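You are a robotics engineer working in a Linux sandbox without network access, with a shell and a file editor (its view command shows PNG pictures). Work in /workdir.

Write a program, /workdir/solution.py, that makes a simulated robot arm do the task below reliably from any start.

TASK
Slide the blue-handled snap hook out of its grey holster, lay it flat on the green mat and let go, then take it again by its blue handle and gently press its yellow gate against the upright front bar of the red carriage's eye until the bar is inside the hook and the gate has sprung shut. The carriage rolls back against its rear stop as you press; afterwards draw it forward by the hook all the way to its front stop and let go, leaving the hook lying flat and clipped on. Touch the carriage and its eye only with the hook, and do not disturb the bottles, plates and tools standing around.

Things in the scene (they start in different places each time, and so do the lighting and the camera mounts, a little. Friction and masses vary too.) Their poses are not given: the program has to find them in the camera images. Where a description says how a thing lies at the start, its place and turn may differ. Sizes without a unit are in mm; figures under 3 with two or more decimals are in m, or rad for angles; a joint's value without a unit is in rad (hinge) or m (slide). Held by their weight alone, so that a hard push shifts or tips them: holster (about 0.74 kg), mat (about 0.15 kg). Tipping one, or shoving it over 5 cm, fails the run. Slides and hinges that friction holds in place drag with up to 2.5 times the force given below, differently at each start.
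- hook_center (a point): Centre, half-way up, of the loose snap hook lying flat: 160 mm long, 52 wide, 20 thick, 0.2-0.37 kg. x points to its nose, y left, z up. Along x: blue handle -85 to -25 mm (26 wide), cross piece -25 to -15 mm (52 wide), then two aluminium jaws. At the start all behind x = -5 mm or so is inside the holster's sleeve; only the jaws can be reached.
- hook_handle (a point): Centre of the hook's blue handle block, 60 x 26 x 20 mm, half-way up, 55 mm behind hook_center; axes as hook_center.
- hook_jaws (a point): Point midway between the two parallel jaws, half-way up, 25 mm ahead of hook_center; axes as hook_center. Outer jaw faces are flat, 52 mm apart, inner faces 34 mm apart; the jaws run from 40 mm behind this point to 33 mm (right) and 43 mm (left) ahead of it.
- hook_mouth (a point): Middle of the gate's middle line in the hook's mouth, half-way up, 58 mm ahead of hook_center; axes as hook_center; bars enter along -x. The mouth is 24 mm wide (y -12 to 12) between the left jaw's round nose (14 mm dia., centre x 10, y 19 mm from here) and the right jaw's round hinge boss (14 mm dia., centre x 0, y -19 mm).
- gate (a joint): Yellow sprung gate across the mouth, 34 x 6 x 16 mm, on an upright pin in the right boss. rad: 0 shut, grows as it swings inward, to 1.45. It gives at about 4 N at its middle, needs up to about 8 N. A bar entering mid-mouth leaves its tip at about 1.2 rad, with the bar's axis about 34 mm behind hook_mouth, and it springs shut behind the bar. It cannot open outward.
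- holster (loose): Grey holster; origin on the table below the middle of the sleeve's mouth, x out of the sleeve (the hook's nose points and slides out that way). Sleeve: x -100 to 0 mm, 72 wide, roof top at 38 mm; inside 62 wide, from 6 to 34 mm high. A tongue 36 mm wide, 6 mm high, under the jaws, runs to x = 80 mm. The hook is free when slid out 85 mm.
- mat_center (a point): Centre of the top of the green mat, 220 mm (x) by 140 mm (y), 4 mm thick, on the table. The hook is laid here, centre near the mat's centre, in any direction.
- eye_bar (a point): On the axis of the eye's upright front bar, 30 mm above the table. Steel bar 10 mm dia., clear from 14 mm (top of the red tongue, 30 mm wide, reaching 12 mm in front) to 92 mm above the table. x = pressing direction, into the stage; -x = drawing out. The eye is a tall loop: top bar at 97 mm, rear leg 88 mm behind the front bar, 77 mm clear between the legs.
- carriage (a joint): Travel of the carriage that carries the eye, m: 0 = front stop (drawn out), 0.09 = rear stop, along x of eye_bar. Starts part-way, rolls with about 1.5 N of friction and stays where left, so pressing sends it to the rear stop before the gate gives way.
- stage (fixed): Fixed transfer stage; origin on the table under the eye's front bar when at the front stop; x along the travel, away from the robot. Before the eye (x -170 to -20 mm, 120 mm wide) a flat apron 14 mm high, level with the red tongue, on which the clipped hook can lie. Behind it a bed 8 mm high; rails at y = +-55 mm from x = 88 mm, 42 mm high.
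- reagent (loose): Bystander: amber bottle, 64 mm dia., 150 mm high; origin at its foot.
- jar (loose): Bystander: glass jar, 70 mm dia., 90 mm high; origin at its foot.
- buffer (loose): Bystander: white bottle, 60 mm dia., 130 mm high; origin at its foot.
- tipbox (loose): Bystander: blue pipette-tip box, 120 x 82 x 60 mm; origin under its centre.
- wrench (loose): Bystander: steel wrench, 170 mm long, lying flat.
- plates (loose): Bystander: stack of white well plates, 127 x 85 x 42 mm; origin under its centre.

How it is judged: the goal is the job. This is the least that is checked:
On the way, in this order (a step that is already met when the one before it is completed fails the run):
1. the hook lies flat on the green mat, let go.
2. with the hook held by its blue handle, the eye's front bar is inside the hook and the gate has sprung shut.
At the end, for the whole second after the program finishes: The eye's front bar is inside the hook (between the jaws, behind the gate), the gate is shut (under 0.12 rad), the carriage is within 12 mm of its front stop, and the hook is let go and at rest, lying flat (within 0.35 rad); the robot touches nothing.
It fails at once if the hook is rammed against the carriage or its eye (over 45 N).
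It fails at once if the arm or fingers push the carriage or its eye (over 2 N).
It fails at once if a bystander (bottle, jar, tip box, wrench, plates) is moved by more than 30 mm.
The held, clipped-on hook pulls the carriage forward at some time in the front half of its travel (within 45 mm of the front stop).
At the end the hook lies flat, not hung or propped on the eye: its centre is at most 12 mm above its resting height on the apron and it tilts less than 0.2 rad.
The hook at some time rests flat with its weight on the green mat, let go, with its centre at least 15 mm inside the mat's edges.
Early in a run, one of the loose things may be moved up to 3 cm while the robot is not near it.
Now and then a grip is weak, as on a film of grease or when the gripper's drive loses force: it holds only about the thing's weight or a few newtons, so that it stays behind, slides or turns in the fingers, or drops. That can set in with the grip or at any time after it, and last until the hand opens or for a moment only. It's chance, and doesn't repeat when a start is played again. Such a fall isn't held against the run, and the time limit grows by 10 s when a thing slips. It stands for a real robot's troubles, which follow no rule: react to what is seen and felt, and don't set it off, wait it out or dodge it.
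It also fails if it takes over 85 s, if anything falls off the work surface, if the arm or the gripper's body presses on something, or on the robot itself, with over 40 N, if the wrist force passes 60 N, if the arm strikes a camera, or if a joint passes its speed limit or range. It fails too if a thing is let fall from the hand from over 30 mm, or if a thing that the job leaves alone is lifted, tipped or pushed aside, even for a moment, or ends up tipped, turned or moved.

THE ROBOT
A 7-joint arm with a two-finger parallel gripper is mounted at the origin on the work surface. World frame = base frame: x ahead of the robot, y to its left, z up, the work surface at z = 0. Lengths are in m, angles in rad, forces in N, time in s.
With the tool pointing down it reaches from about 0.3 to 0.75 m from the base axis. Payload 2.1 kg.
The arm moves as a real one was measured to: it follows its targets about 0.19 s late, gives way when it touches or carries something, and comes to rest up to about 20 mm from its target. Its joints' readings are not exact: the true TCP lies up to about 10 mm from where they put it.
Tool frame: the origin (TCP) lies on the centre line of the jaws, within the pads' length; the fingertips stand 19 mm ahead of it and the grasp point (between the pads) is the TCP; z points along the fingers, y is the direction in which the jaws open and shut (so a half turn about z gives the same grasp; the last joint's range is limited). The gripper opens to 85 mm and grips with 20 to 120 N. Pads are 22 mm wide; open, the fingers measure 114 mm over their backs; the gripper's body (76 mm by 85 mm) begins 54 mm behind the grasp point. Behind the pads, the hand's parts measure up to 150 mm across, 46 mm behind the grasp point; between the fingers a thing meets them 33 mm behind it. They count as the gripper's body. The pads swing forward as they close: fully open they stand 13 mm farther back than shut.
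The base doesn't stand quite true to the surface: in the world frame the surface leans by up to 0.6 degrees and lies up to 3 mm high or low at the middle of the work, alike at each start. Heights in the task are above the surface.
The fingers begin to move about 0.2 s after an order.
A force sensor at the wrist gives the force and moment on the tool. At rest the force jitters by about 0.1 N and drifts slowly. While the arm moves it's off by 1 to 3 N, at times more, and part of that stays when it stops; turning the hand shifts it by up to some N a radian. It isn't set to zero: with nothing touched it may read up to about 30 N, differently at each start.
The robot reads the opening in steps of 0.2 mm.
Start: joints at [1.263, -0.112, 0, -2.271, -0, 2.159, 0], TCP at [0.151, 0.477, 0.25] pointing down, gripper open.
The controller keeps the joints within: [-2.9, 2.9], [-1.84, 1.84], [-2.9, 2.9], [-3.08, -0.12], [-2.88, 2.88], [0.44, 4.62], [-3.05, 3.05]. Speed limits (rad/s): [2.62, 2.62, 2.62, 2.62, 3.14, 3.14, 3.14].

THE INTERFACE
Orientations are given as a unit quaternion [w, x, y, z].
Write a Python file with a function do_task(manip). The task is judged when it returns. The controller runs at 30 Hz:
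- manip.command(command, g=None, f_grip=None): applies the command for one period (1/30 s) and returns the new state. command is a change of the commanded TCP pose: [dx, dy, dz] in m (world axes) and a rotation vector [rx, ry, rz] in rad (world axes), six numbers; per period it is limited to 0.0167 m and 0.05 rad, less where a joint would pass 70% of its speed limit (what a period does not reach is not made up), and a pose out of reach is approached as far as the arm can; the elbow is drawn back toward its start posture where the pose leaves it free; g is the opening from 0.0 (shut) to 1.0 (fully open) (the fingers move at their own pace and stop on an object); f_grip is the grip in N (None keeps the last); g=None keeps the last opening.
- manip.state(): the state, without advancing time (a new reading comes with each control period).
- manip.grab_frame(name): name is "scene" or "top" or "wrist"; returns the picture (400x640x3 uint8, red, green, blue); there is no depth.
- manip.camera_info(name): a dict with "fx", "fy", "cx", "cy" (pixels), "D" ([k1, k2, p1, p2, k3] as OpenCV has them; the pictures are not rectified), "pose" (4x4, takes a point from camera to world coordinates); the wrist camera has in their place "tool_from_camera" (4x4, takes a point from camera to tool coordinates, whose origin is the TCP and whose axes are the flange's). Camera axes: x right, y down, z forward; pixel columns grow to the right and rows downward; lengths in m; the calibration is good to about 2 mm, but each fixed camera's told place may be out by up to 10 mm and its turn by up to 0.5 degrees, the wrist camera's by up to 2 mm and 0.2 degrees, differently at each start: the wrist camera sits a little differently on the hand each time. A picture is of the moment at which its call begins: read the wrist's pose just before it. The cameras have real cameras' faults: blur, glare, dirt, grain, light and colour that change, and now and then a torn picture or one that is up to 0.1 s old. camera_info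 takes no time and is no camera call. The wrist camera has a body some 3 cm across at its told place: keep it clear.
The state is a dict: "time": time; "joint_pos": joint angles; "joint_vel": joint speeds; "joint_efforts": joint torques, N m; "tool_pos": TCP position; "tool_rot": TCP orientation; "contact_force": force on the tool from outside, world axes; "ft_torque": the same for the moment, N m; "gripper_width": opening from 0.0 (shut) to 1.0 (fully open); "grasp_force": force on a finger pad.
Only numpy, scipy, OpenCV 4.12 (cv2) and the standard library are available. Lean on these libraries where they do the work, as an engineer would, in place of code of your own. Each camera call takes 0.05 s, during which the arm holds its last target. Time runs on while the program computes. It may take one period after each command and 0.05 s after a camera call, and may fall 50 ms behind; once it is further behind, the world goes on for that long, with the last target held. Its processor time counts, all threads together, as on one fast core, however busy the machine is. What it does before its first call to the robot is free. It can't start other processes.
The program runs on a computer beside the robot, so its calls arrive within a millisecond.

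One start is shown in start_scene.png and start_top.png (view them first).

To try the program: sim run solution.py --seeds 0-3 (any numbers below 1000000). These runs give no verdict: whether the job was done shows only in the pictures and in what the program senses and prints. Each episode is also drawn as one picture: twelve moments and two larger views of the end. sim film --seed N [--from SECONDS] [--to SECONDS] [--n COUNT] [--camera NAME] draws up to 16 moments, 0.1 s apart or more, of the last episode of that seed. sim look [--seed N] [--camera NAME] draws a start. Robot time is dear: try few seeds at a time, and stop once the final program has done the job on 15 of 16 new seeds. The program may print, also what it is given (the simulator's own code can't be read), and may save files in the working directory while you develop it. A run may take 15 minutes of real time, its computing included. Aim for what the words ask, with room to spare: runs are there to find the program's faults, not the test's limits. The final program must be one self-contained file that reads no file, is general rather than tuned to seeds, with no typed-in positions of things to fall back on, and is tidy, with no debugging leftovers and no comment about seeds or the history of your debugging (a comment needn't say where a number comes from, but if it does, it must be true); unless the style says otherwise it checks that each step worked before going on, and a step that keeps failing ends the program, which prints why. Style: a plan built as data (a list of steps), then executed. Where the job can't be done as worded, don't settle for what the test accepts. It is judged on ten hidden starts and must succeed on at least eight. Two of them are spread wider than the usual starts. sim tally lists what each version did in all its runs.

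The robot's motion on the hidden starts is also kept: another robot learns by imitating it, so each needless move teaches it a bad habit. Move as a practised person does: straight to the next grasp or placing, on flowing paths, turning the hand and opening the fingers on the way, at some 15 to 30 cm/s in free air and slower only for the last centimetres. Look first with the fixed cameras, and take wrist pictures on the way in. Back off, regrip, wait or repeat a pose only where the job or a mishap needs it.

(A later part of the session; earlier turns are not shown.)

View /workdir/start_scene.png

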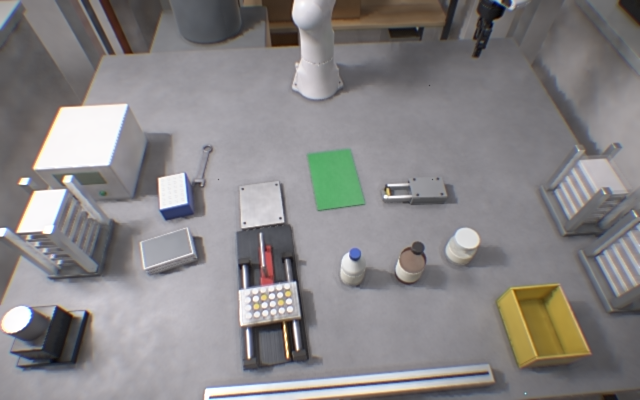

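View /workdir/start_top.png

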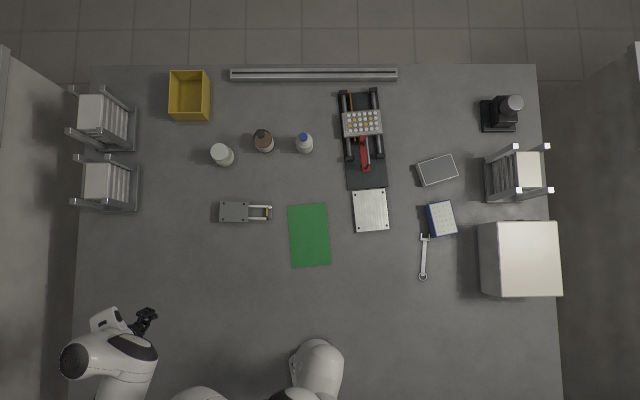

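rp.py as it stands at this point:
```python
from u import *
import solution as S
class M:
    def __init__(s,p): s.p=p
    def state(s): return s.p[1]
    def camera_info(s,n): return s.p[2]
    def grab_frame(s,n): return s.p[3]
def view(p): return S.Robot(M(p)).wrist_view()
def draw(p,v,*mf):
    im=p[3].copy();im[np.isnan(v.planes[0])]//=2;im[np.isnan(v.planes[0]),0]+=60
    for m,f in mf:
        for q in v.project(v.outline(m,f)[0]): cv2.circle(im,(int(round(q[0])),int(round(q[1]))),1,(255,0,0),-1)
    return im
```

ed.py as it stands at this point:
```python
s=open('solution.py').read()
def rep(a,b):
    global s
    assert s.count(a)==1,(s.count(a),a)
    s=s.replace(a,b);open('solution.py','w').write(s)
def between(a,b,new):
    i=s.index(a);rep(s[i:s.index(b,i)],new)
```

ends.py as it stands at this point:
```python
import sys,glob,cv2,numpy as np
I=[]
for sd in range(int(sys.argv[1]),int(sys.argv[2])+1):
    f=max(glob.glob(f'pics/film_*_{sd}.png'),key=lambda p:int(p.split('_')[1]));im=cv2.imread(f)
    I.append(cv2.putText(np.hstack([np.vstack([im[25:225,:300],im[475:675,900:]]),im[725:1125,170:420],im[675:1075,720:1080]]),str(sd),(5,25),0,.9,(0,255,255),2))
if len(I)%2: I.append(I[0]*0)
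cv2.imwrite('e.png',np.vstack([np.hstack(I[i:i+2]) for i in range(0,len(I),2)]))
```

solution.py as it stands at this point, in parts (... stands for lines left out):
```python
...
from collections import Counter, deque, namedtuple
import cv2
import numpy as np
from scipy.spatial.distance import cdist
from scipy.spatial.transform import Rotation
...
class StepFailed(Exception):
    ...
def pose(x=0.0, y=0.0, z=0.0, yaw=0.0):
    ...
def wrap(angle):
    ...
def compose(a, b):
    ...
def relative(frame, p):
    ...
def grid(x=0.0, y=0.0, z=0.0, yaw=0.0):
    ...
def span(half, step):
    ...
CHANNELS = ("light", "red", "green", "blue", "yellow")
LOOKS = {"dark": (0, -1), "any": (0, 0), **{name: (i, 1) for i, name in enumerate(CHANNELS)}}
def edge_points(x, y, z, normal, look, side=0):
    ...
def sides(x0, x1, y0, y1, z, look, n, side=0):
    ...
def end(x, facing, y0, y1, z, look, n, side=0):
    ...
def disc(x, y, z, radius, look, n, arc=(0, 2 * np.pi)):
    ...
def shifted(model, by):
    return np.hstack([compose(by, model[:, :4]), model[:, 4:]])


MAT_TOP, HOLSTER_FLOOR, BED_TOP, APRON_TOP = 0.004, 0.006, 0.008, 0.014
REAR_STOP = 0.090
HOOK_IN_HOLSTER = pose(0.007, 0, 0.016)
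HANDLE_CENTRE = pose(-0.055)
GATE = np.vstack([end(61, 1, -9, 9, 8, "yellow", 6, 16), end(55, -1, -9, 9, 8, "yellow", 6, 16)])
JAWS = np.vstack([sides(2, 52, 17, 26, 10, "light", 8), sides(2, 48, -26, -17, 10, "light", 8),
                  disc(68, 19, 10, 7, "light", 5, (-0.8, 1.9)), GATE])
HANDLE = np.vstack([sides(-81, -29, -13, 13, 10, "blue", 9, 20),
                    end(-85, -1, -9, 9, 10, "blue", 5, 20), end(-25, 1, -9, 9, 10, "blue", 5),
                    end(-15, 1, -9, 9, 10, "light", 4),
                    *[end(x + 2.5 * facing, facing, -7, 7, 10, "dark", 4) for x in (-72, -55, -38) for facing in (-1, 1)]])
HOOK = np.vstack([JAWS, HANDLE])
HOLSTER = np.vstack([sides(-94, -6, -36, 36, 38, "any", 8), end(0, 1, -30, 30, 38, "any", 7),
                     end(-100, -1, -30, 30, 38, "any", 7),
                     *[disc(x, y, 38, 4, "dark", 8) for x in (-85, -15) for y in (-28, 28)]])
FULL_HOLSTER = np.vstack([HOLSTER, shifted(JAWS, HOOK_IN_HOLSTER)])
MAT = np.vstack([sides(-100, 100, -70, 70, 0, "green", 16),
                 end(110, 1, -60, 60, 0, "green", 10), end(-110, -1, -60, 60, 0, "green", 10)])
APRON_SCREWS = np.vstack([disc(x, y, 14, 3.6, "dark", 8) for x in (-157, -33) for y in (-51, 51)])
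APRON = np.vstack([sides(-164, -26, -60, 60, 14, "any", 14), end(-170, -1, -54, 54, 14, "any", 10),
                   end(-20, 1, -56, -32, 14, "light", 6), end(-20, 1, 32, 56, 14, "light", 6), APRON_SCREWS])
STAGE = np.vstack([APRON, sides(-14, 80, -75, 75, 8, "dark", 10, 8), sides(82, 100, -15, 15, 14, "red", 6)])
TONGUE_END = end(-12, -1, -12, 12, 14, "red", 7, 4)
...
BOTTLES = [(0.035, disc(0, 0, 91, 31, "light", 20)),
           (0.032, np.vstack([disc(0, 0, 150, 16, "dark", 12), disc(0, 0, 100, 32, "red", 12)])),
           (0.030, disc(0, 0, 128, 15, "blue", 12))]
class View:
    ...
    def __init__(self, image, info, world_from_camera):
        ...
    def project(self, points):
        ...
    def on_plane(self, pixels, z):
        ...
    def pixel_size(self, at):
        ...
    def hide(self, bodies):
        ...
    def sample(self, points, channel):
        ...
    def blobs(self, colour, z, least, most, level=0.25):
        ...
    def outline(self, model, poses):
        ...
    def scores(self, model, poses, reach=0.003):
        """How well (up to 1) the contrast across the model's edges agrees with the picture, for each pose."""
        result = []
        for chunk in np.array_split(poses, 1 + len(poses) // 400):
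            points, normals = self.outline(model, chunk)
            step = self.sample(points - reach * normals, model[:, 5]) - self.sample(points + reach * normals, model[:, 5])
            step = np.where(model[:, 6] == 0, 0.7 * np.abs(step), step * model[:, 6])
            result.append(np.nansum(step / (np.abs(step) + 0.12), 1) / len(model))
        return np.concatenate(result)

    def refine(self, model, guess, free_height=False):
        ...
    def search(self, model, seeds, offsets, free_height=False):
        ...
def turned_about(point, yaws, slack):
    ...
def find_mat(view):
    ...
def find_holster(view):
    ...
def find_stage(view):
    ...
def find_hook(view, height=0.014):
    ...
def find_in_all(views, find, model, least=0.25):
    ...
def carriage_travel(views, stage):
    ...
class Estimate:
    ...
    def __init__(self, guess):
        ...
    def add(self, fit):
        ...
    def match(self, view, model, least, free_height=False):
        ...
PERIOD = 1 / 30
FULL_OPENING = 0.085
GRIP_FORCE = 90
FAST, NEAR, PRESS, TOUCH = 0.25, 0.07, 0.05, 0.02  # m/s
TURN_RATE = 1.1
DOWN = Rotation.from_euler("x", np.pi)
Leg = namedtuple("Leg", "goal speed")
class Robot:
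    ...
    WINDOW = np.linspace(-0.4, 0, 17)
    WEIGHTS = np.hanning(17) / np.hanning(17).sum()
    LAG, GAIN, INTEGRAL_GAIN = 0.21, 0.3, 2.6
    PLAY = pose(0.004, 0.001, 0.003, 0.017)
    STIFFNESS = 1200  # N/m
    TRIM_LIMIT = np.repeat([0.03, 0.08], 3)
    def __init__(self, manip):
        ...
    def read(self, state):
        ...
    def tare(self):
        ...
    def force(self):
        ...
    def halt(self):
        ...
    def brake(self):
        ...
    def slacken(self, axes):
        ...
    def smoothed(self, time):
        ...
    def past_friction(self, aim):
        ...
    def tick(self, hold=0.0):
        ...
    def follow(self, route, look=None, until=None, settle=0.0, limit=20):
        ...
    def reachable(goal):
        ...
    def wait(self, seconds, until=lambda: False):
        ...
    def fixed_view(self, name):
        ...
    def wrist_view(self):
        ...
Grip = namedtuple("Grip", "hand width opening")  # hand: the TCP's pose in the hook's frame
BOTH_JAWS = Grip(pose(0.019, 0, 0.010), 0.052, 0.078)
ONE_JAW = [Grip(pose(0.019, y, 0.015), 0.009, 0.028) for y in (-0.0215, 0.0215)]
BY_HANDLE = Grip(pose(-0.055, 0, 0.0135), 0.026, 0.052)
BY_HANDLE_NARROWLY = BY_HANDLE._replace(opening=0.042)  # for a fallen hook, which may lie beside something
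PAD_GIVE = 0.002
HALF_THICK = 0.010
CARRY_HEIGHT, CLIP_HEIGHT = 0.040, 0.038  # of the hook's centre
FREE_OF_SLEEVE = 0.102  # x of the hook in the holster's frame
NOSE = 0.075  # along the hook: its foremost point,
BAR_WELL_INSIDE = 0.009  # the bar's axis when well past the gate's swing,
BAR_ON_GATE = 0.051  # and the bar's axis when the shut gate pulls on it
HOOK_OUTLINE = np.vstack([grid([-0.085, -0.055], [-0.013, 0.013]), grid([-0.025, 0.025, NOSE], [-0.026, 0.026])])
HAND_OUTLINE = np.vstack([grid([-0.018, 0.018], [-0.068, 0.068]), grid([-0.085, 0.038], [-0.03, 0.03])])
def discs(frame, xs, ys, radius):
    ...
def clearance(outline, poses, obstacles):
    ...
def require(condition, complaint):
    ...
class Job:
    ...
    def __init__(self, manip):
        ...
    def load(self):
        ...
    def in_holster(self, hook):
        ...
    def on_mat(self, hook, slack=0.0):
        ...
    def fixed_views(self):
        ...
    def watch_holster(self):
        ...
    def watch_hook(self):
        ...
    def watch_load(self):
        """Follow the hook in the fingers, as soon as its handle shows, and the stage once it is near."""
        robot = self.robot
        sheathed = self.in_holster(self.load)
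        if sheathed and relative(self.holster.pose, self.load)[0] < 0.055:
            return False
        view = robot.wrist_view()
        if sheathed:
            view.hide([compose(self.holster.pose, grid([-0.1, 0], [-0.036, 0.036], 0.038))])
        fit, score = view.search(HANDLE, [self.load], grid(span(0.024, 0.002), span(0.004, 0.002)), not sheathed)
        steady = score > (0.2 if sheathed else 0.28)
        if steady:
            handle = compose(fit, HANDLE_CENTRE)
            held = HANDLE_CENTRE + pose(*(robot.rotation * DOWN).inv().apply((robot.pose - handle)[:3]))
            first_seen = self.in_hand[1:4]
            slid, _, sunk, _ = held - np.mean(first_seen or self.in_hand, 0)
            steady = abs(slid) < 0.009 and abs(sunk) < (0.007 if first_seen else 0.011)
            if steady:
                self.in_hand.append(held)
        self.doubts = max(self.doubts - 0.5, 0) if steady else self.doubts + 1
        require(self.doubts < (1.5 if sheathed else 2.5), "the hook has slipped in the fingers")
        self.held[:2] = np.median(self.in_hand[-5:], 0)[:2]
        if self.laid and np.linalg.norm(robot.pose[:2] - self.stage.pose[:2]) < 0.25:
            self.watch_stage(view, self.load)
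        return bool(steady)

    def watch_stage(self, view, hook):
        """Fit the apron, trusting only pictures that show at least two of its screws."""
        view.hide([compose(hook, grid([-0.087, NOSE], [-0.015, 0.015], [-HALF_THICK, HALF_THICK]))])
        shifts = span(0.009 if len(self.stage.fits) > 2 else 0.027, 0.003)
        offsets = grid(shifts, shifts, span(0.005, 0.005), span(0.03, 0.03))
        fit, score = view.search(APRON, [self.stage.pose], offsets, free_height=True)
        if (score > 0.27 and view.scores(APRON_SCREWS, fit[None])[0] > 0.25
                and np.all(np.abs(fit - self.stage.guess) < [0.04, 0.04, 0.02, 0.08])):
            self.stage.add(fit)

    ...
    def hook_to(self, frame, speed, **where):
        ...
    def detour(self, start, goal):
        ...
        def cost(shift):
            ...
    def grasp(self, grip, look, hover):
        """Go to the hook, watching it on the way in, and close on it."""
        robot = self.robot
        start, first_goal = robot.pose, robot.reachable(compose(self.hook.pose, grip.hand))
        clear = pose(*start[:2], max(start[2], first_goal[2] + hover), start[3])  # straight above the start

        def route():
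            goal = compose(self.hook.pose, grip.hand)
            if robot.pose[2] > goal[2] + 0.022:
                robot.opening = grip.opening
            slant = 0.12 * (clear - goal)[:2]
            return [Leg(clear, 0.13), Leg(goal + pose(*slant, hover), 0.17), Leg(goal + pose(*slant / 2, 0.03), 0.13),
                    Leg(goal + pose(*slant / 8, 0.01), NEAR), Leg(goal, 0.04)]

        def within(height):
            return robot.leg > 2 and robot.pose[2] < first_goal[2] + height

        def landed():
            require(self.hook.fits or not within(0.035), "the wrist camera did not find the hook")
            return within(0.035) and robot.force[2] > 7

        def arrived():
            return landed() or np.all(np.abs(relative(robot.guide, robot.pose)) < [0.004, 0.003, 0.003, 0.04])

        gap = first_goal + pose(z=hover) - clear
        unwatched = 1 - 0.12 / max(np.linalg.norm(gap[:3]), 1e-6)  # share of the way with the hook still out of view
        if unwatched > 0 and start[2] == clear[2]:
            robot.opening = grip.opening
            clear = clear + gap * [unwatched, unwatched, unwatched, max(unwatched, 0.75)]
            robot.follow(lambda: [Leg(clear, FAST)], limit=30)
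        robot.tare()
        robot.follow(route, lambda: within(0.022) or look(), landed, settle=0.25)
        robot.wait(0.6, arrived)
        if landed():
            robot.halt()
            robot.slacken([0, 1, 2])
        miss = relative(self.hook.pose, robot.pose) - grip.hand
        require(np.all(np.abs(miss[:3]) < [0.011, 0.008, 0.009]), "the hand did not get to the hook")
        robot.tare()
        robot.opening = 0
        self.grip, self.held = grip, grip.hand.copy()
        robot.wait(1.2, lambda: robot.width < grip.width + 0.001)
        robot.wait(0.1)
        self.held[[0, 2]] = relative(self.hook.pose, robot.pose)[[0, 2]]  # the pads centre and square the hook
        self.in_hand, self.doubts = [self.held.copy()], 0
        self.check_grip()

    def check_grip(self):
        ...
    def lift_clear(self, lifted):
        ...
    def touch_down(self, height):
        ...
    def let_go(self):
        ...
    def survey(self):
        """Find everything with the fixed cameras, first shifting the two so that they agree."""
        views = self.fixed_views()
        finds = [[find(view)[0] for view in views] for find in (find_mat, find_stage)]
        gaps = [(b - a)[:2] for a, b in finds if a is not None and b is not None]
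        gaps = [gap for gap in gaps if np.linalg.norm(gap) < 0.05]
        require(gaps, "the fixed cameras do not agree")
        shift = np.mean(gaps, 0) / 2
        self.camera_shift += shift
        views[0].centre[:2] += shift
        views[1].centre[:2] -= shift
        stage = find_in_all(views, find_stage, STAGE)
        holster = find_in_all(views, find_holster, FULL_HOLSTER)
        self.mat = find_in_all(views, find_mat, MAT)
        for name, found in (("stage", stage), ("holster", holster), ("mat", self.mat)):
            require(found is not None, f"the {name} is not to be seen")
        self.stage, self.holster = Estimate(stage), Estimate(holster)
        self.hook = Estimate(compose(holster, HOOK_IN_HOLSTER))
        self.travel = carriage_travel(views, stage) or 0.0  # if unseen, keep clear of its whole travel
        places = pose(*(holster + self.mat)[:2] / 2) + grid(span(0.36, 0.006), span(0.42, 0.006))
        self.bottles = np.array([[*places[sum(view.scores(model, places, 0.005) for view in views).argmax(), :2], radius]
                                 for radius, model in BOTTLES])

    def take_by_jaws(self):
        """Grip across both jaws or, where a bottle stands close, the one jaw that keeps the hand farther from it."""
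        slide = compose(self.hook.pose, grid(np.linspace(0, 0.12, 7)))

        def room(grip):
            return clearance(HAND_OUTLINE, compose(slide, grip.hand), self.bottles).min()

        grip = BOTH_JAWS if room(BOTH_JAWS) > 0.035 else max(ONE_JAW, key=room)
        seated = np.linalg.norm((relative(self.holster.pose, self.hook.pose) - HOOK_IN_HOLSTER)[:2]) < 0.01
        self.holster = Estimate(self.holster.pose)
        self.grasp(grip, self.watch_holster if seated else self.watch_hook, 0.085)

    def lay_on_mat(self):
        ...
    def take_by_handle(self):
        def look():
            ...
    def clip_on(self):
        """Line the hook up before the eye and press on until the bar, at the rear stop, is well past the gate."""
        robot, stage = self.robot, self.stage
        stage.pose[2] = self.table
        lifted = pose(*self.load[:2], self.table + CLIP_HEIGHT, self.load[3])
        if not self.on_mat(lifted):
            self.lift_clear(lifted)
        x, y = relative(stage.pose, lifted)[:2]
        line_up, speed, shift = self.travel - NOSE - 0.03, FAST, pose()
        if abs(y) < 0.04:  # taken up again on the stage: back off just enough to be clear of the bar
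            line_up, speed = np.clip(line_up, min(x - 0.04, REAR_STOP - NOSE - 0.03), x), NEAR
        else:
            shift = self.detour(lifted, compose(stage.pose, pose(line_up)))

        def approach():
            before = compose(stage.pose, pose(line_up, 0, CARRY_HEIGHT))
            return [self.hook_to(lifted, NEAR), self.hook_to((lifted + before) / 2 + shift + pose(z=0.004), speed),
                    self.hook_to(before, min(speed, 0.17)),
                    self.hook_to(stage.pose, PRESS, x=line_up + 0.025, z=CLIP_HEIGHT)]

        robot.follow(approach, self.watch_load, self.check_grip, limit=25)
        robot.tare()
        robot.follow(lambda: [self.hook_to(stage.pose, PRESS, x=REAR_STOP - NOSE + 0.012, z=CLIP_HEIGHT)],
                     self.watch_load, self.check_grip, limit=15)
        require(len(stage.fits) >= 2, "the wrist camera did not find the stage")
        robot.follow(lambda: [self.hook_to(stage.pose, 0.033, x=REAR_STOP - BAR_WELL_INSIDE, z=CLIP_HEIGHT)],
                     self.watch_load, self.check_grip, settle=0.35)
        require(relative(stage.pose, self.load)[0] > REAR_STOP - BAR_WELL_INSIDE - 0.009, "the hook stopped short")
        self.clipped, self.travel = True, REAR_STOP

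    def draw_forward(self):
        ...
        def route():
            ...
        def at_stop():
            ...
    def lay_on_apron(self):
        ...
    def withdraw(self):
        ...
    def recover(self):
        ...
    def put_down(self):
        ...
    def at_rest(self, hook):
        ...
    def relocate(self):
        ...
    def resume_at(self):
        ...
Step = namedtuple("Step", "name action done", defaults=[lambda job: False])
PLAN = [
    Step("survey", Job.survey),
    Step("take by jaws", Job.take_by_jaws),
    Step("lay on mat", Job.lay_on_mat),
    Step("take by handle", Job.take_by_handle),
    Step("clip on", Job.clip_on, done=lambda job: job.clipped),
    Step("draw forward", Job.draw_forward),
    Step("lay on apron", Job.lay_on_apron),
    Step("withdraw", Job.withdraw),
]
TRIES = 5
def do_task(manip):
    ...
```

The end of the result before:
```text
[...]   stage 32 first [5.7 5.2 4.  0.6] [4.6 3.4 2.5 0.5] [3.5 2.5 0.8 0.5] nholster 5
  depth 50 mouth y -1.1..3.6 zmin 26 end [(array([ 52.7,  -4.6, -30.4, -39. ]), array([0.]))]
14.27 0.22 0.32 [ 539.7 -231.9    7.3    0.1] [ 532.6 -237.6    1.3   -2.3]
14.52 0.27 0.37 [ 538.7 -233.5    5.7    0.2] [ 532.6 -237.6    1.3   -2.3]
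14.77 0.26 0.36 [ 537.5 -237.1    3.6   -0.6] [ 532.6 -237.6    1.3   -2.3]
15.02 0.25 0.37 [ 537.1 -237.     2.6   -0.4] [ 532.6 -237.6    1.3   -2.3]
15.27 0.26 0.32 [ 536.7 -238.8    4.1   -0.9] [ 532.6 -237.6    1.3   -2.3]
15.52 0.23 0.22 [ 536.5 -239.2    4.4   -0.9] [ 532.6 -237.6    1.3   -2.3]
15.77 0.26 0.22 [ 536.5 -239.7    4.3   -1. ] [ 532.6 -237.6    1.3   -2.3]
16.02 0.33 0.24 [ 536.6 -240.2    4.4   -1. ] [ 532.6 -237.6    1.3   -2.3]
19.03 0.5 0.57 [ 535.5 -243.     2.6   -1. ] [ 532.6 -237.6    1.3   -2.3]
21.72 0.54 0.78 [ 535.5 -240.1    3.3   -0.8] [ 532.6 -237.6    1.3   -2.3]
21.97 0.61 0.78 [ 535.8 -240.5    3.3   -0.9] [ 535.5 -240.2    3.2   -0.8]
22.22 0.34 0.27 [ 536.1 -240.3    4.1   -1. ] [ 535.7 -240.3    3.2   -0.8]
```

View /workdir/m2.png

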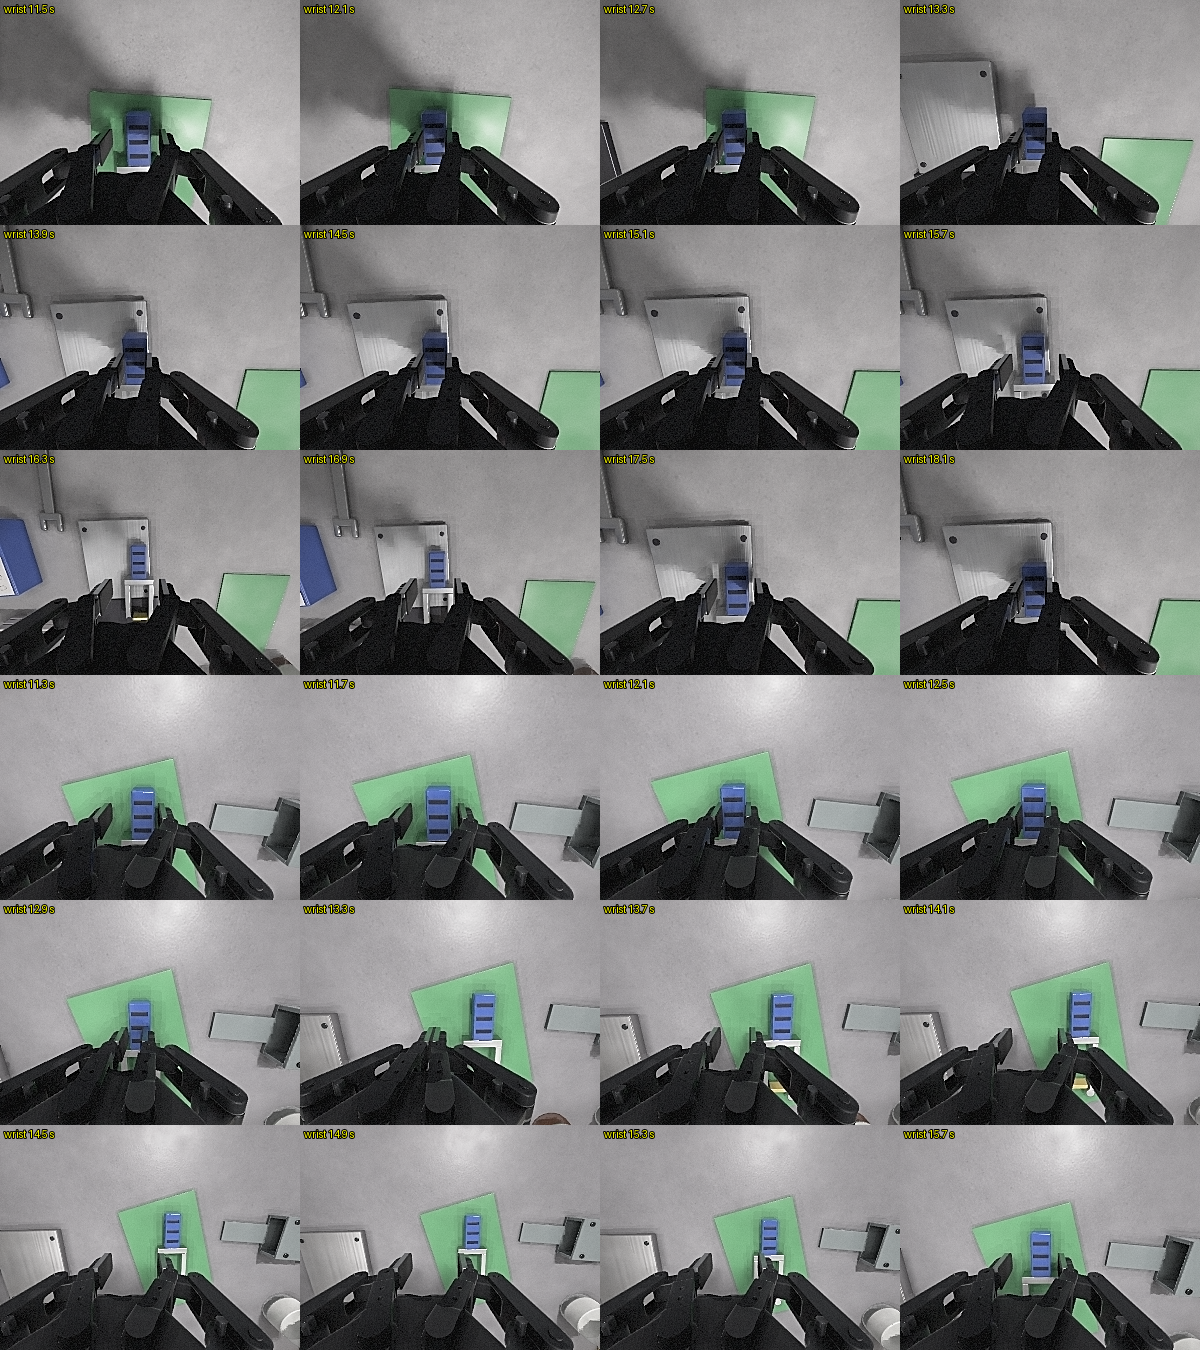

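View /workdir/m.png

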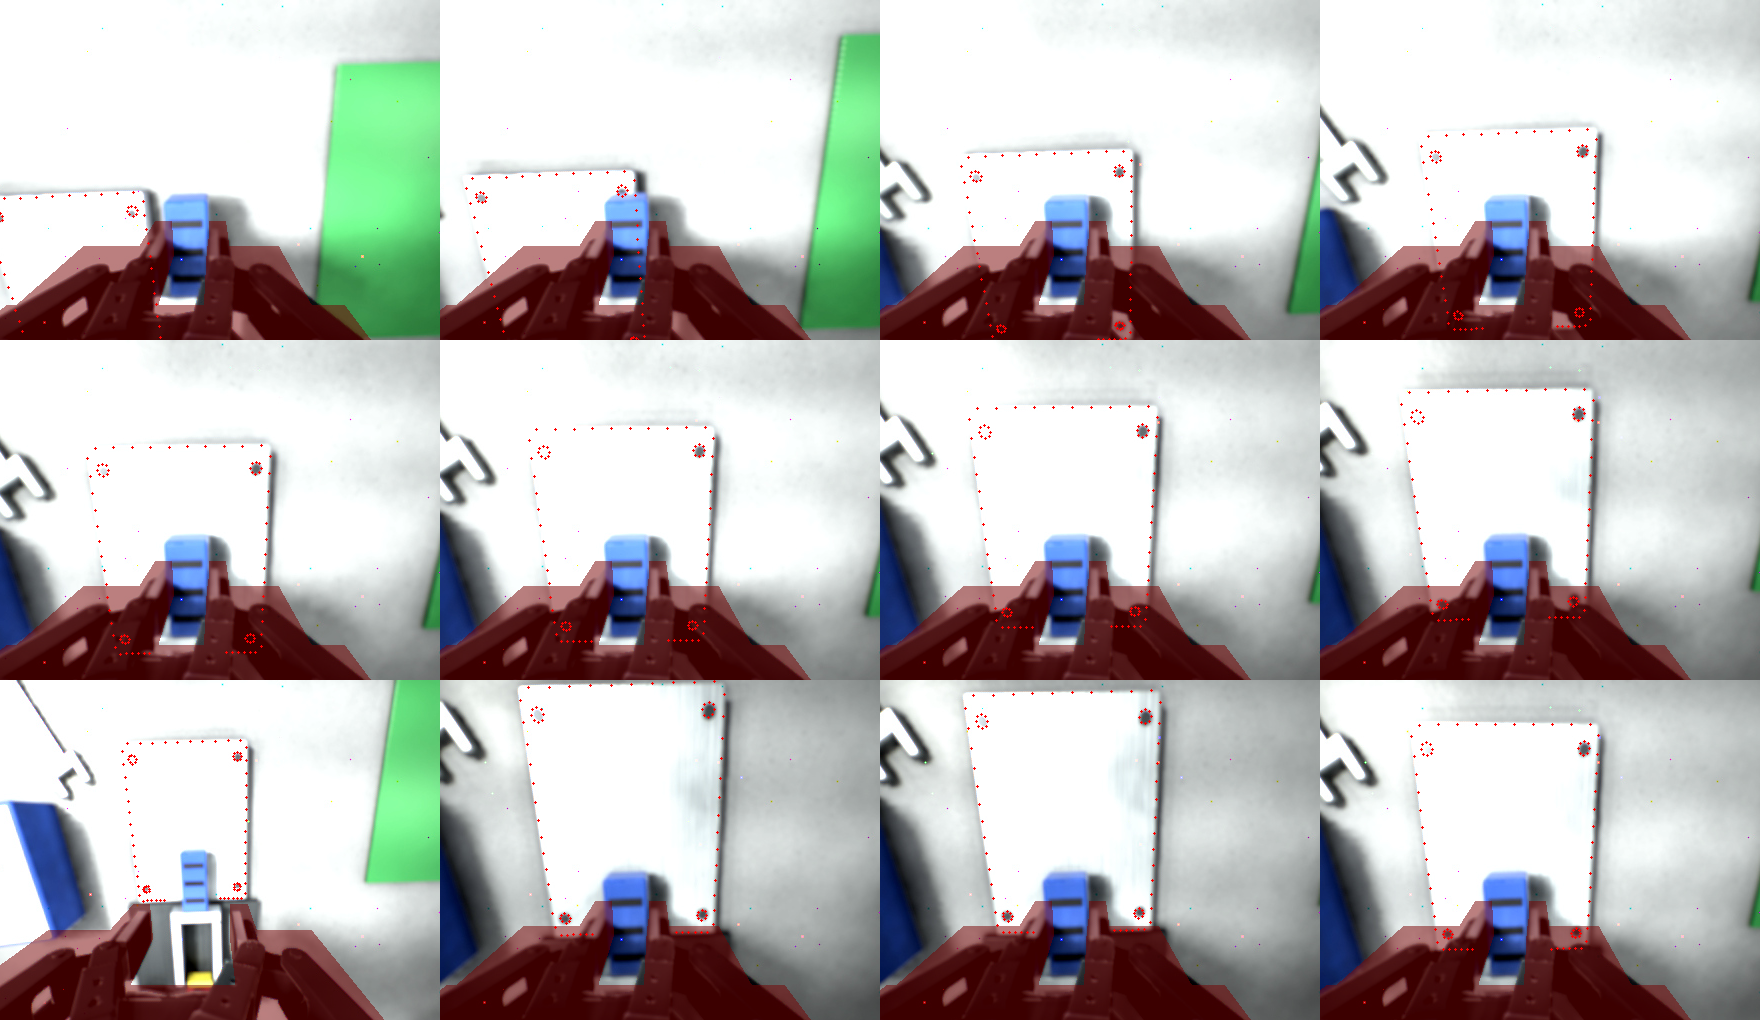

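```bash
cd /workdir; python3 - <<'E'
from rp import *
np.set_printoptions(precision=1)
rows=[];I=[]
for sd in (3,4,5,9,10,11,12,13,14,1004,1005,1006):
    log,pics,fits,dbg=load(sd);st=np.median([f[2] for f in fits if f[1]=='stage'],0)
    P=[p for p in pics if p[4]=='clip on' and p[0]=='wrist'];g=P[0][5]['stage']
    for p in P:
        if np.linalg.norm(p[1]['tool_pos'][:2]-g[:2])>.25: continue
        v=view(p);r=S.Robot(M(p));v.hide([S.compose(S.compose(r.pose,-p[6]),S.grid([-.087,.075],[-.015,.015],[-.01,.01]))])
        f,sc=v.search(S.APRON,[g],S.grid(S.span(.027,.003),S.span(.027,.003),S.span(.005,.005),S.span(.03,.03)),True)
        if f is None or not np.all(abs(f-g)<[.04,.04,.02,.08]): continue
        rows.append((sd,sc,v.scores(S.APRON_SCREWS,f[None])[0],np.linalg.norm((f-st)[:2])*1e3,abs(f-st)[3]*57))
    if sd in (4,9,14,1005,1006):
        D=[d for d in dbg if d[1]>0 and d[3][0]<0];print(sd,'z',np.array([d[2][2]*1e3 for d in D]).round().astype(int))
    if sd in (1005,1006):
        I.append(np.hstack([cv2.resize((255*(P[k][3][170:320,285:405]/255)**.55).astype('u1'),None,fx=2.5,fy=2.5) for k in (0,2,4,6,9,14)]))
cv2.imwrite('m.png',np.vstack(I)[...,::-1])
A=np.array(rows);bad=(A[:,3]>14)|(A[:,4]>2.2);np.set_printoptions(precision=2);print(len(A));print(A[bad&(A[:,1]>.15)])
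E
```

View /workdir/m.png

```text
4 z [17 17 17 17 16 16 16 16 16 16 17 16 16 16 17 16 16 16 16 16 16 16 16 15 13 13 13 13 13 16 16 16 16 16 16 17 17 16]
9 z [19 19 20 19 18 19 18 18 17 18 17 17 18 18 18 17 18 17 16 16 17 16 17 17 18 18 18 18 17 18 17 18]
14 z [13 13 14 13 12 14 14 15 15 15 15 14 16 16 16 15 16 15 15 13 12 12 12 12 13 12 12 15 15 14 15 14 15 14 15 15]
1005 z [16 16 18 20 20 22 20 20 19 20 20 20 21 21 21 21 22 20 20 20 20 20 20 18 21 21 20 21 21 20 19 19]
1006 z [20 20 20 20 20 19 18 18 19 18 19 19 19 19 20 20 19 19 19 15 16 16 16 16 16 19 20 19 19 19 19 18 19 19]
276
[[   3.      0.26    0.26   14.41    1.45]
 [   3.      0.25    0.26   14.5     1.65]
 [   3.      0.26    0.27   16.05    2.01]
 [   5.      0.15    0.19   19.85    1.95]
 [   5.      0.17    0.23   19.88    2.38]
 [   5.      0.23    0.36   17.3     0.37]
 [  11.      0.18    0.18    5.52    5.22]
 [  11.      0.19    0.18    1.32    4.93]
 [  11.      0.18    0.17    0.48    5.17]
 [  12.      0.16    0.22   19.46    2.86]
 [  14.      0.17    0.18   23.13    1.63]
 [1004.      0.2     0.23   14.7     1.59]]
```

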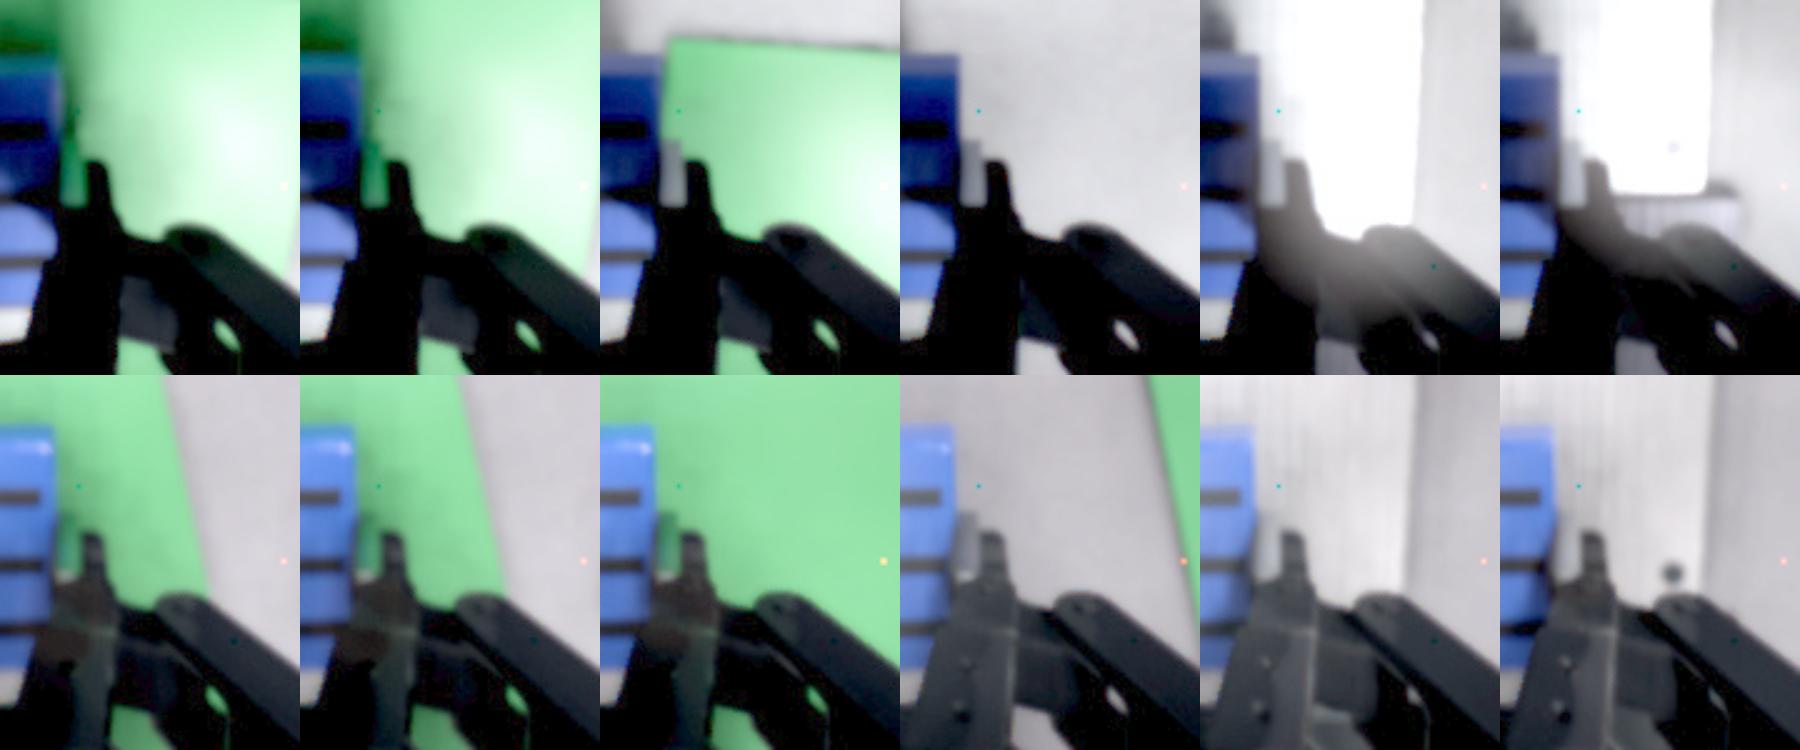

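```bash
cd /workdir; cp solution_dbg.py solution.py; python3 - <<'E'
from ed import *
rep('(0.007 if first_seen else 0.011)','(0.009 if first_seen else 0.012)')
rep('score > 0.27 and view.scores(APRON_SCREWS, fit[None])[0] > 0.25','score > 0.22 and view.scores(APRON_SCREWS, fit[None])[0] > 0.19')
rep('that show at least two of its screws','in which its screws bear the fit out')
between('''        robot.tare()
        robot.follow(lambda: [self.hook_to(stage.pose, PRESS, x=REAR''','        require(relative(stage.pose, self.load)[0] >','''        robot.tare()
        robot.follow(press, self.watch_load, check_press, settle=0.35, limit=18)
''')
rep('''        robot.follow(approach,''','''        def press():
            return [self.hook_to(stage.pose, PRESS, x=REAR_STOP - NOSE + 0.012, z=CLIP_HEIGHT),
                    self.hook_to(stage.pose, 0.033, x=REAR_STOP - BAR_WELL_INSIDE, z=CLIP_HEIGHT)]

        def check_press():
            self.check_grip()
            gate_opening = relative(stage.pose, self.load)[0] > REAR_STOP - NOSE + 0.02
            require(stage.fits or not gate_opening, "the wrist camera did not find the stage")

        robot.follow(approach,''')
rep('"dark", 4) for x in (-72','"dark", 4)\n                      for x in (-72')
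rep('''            step = self.sample(points - reach * normals, model[:, 5]) - self.sample(points + reach * normals, model[:, 5])
''','''            step = np.subtract(*(self.sample(points + d * normals, model[:, 5]) for d in (-reach, reach)))
''')
between('        self.bottles = np.array([[*places','    def take_by_jaws','''        best = [sum(view.scores(model, places, 0.005) for view in views).argmax() for _, model in BOTTLES]
        self.bottles = np.column_stack([places[best, :2], [radius for radius, _ in BOTTLES]])

''')
import ed
open('solution_dbg.py','w').write(ed.s)
open('solution.py','w').write(''.join(l for l in ed.s.splitlines(True) if 'DEBUG(' not in l))
E
sim run solution.py --seeds 2000-2007 | grep -v 'drawn\|printed'; python3 ends.py 2000 2007
```

View /workdir/e.png

```text
seed 2000: ran (23.48 s, 0.43 s of it while the program computed)
  peaks (forces smoothed over 0.04 s; joint_speed as a share of its limit): {'wrist_N': 10.69, 'joint_speed': 0.41}
    Done: the hook lies clipped on, with the carriage at its front stop.
seed 2001: ran (24.15 s, 0.5 s of it while the program computed)
  peaks (forces smoothed over 0.04 s; joint_speed as a share of its limit): {'wrist_N': 11.84, 'joint_speed': 0.44}
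    Done: the hook lies clipped on, with the carriage at its front stop.
seed 2002: ran (24.13 s, 0.57 s of it while the program computed)
  peaks (forces smoothed over 0.04 s; joint_speed as a share of its limit): {'wrist_N': 10.79, 'joint_speed': 0.46}
    Done: the hook lies clipped on, with the carriage at its front stop.
seed 2003: ran (24.29 s, 0.66 s of it while the program computed)
  peaks (forces smoothed over 0.04 s; joint_speed as a share of its limit): {'wrist_N': 11.16, 'joint_speed': 0.43}
    Done: the hook lies clipped on, with the carriage at its front stop.
seed 2004: ran (29.75 s, 0.67 s of it while the program computed)
  peaks (forces smoothed over 0.04 s; joint_speed as a share of its limit): {'wrist_N': 11.34, 'joint_speed': 0.44}
    'clip on' failed: the hook has slipped in the fingers
    Done: the hook lies clipped on, with the carriage at its front stop.
seed 2005: ran (24.12 s, 0.45 s of it while the program computed)
  peaks (forces smoothed over 0.04 s; joint_speed as a share of its limit): {'wrist_N': 10.19, 'joint_speed': 0.45}
    Done: the hook lies clipped on, with the carriage at its front stop.
seed 2006: ran (23.41 s, 0.49 s of it while the program computed)
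  peaks (forces smoothed over 0.04 s; joint_speed as a share of its limit): {'wrist_N': 11.22, 'joint_speed': 0.45}
    Done: the hook lies clipped on, with the carriage at its front stop.
seed 2007: ran (23.46 s, 0.44 s of it while the program computed)
  peaks (forces smoothed over 0.04 s; joint_speed as a share of its limit): {'wrist_N': 9.32, 'joint_speed': 0.43}
    Done: the hook lies clipped on, with the carriage at its front stop.
8 run
```

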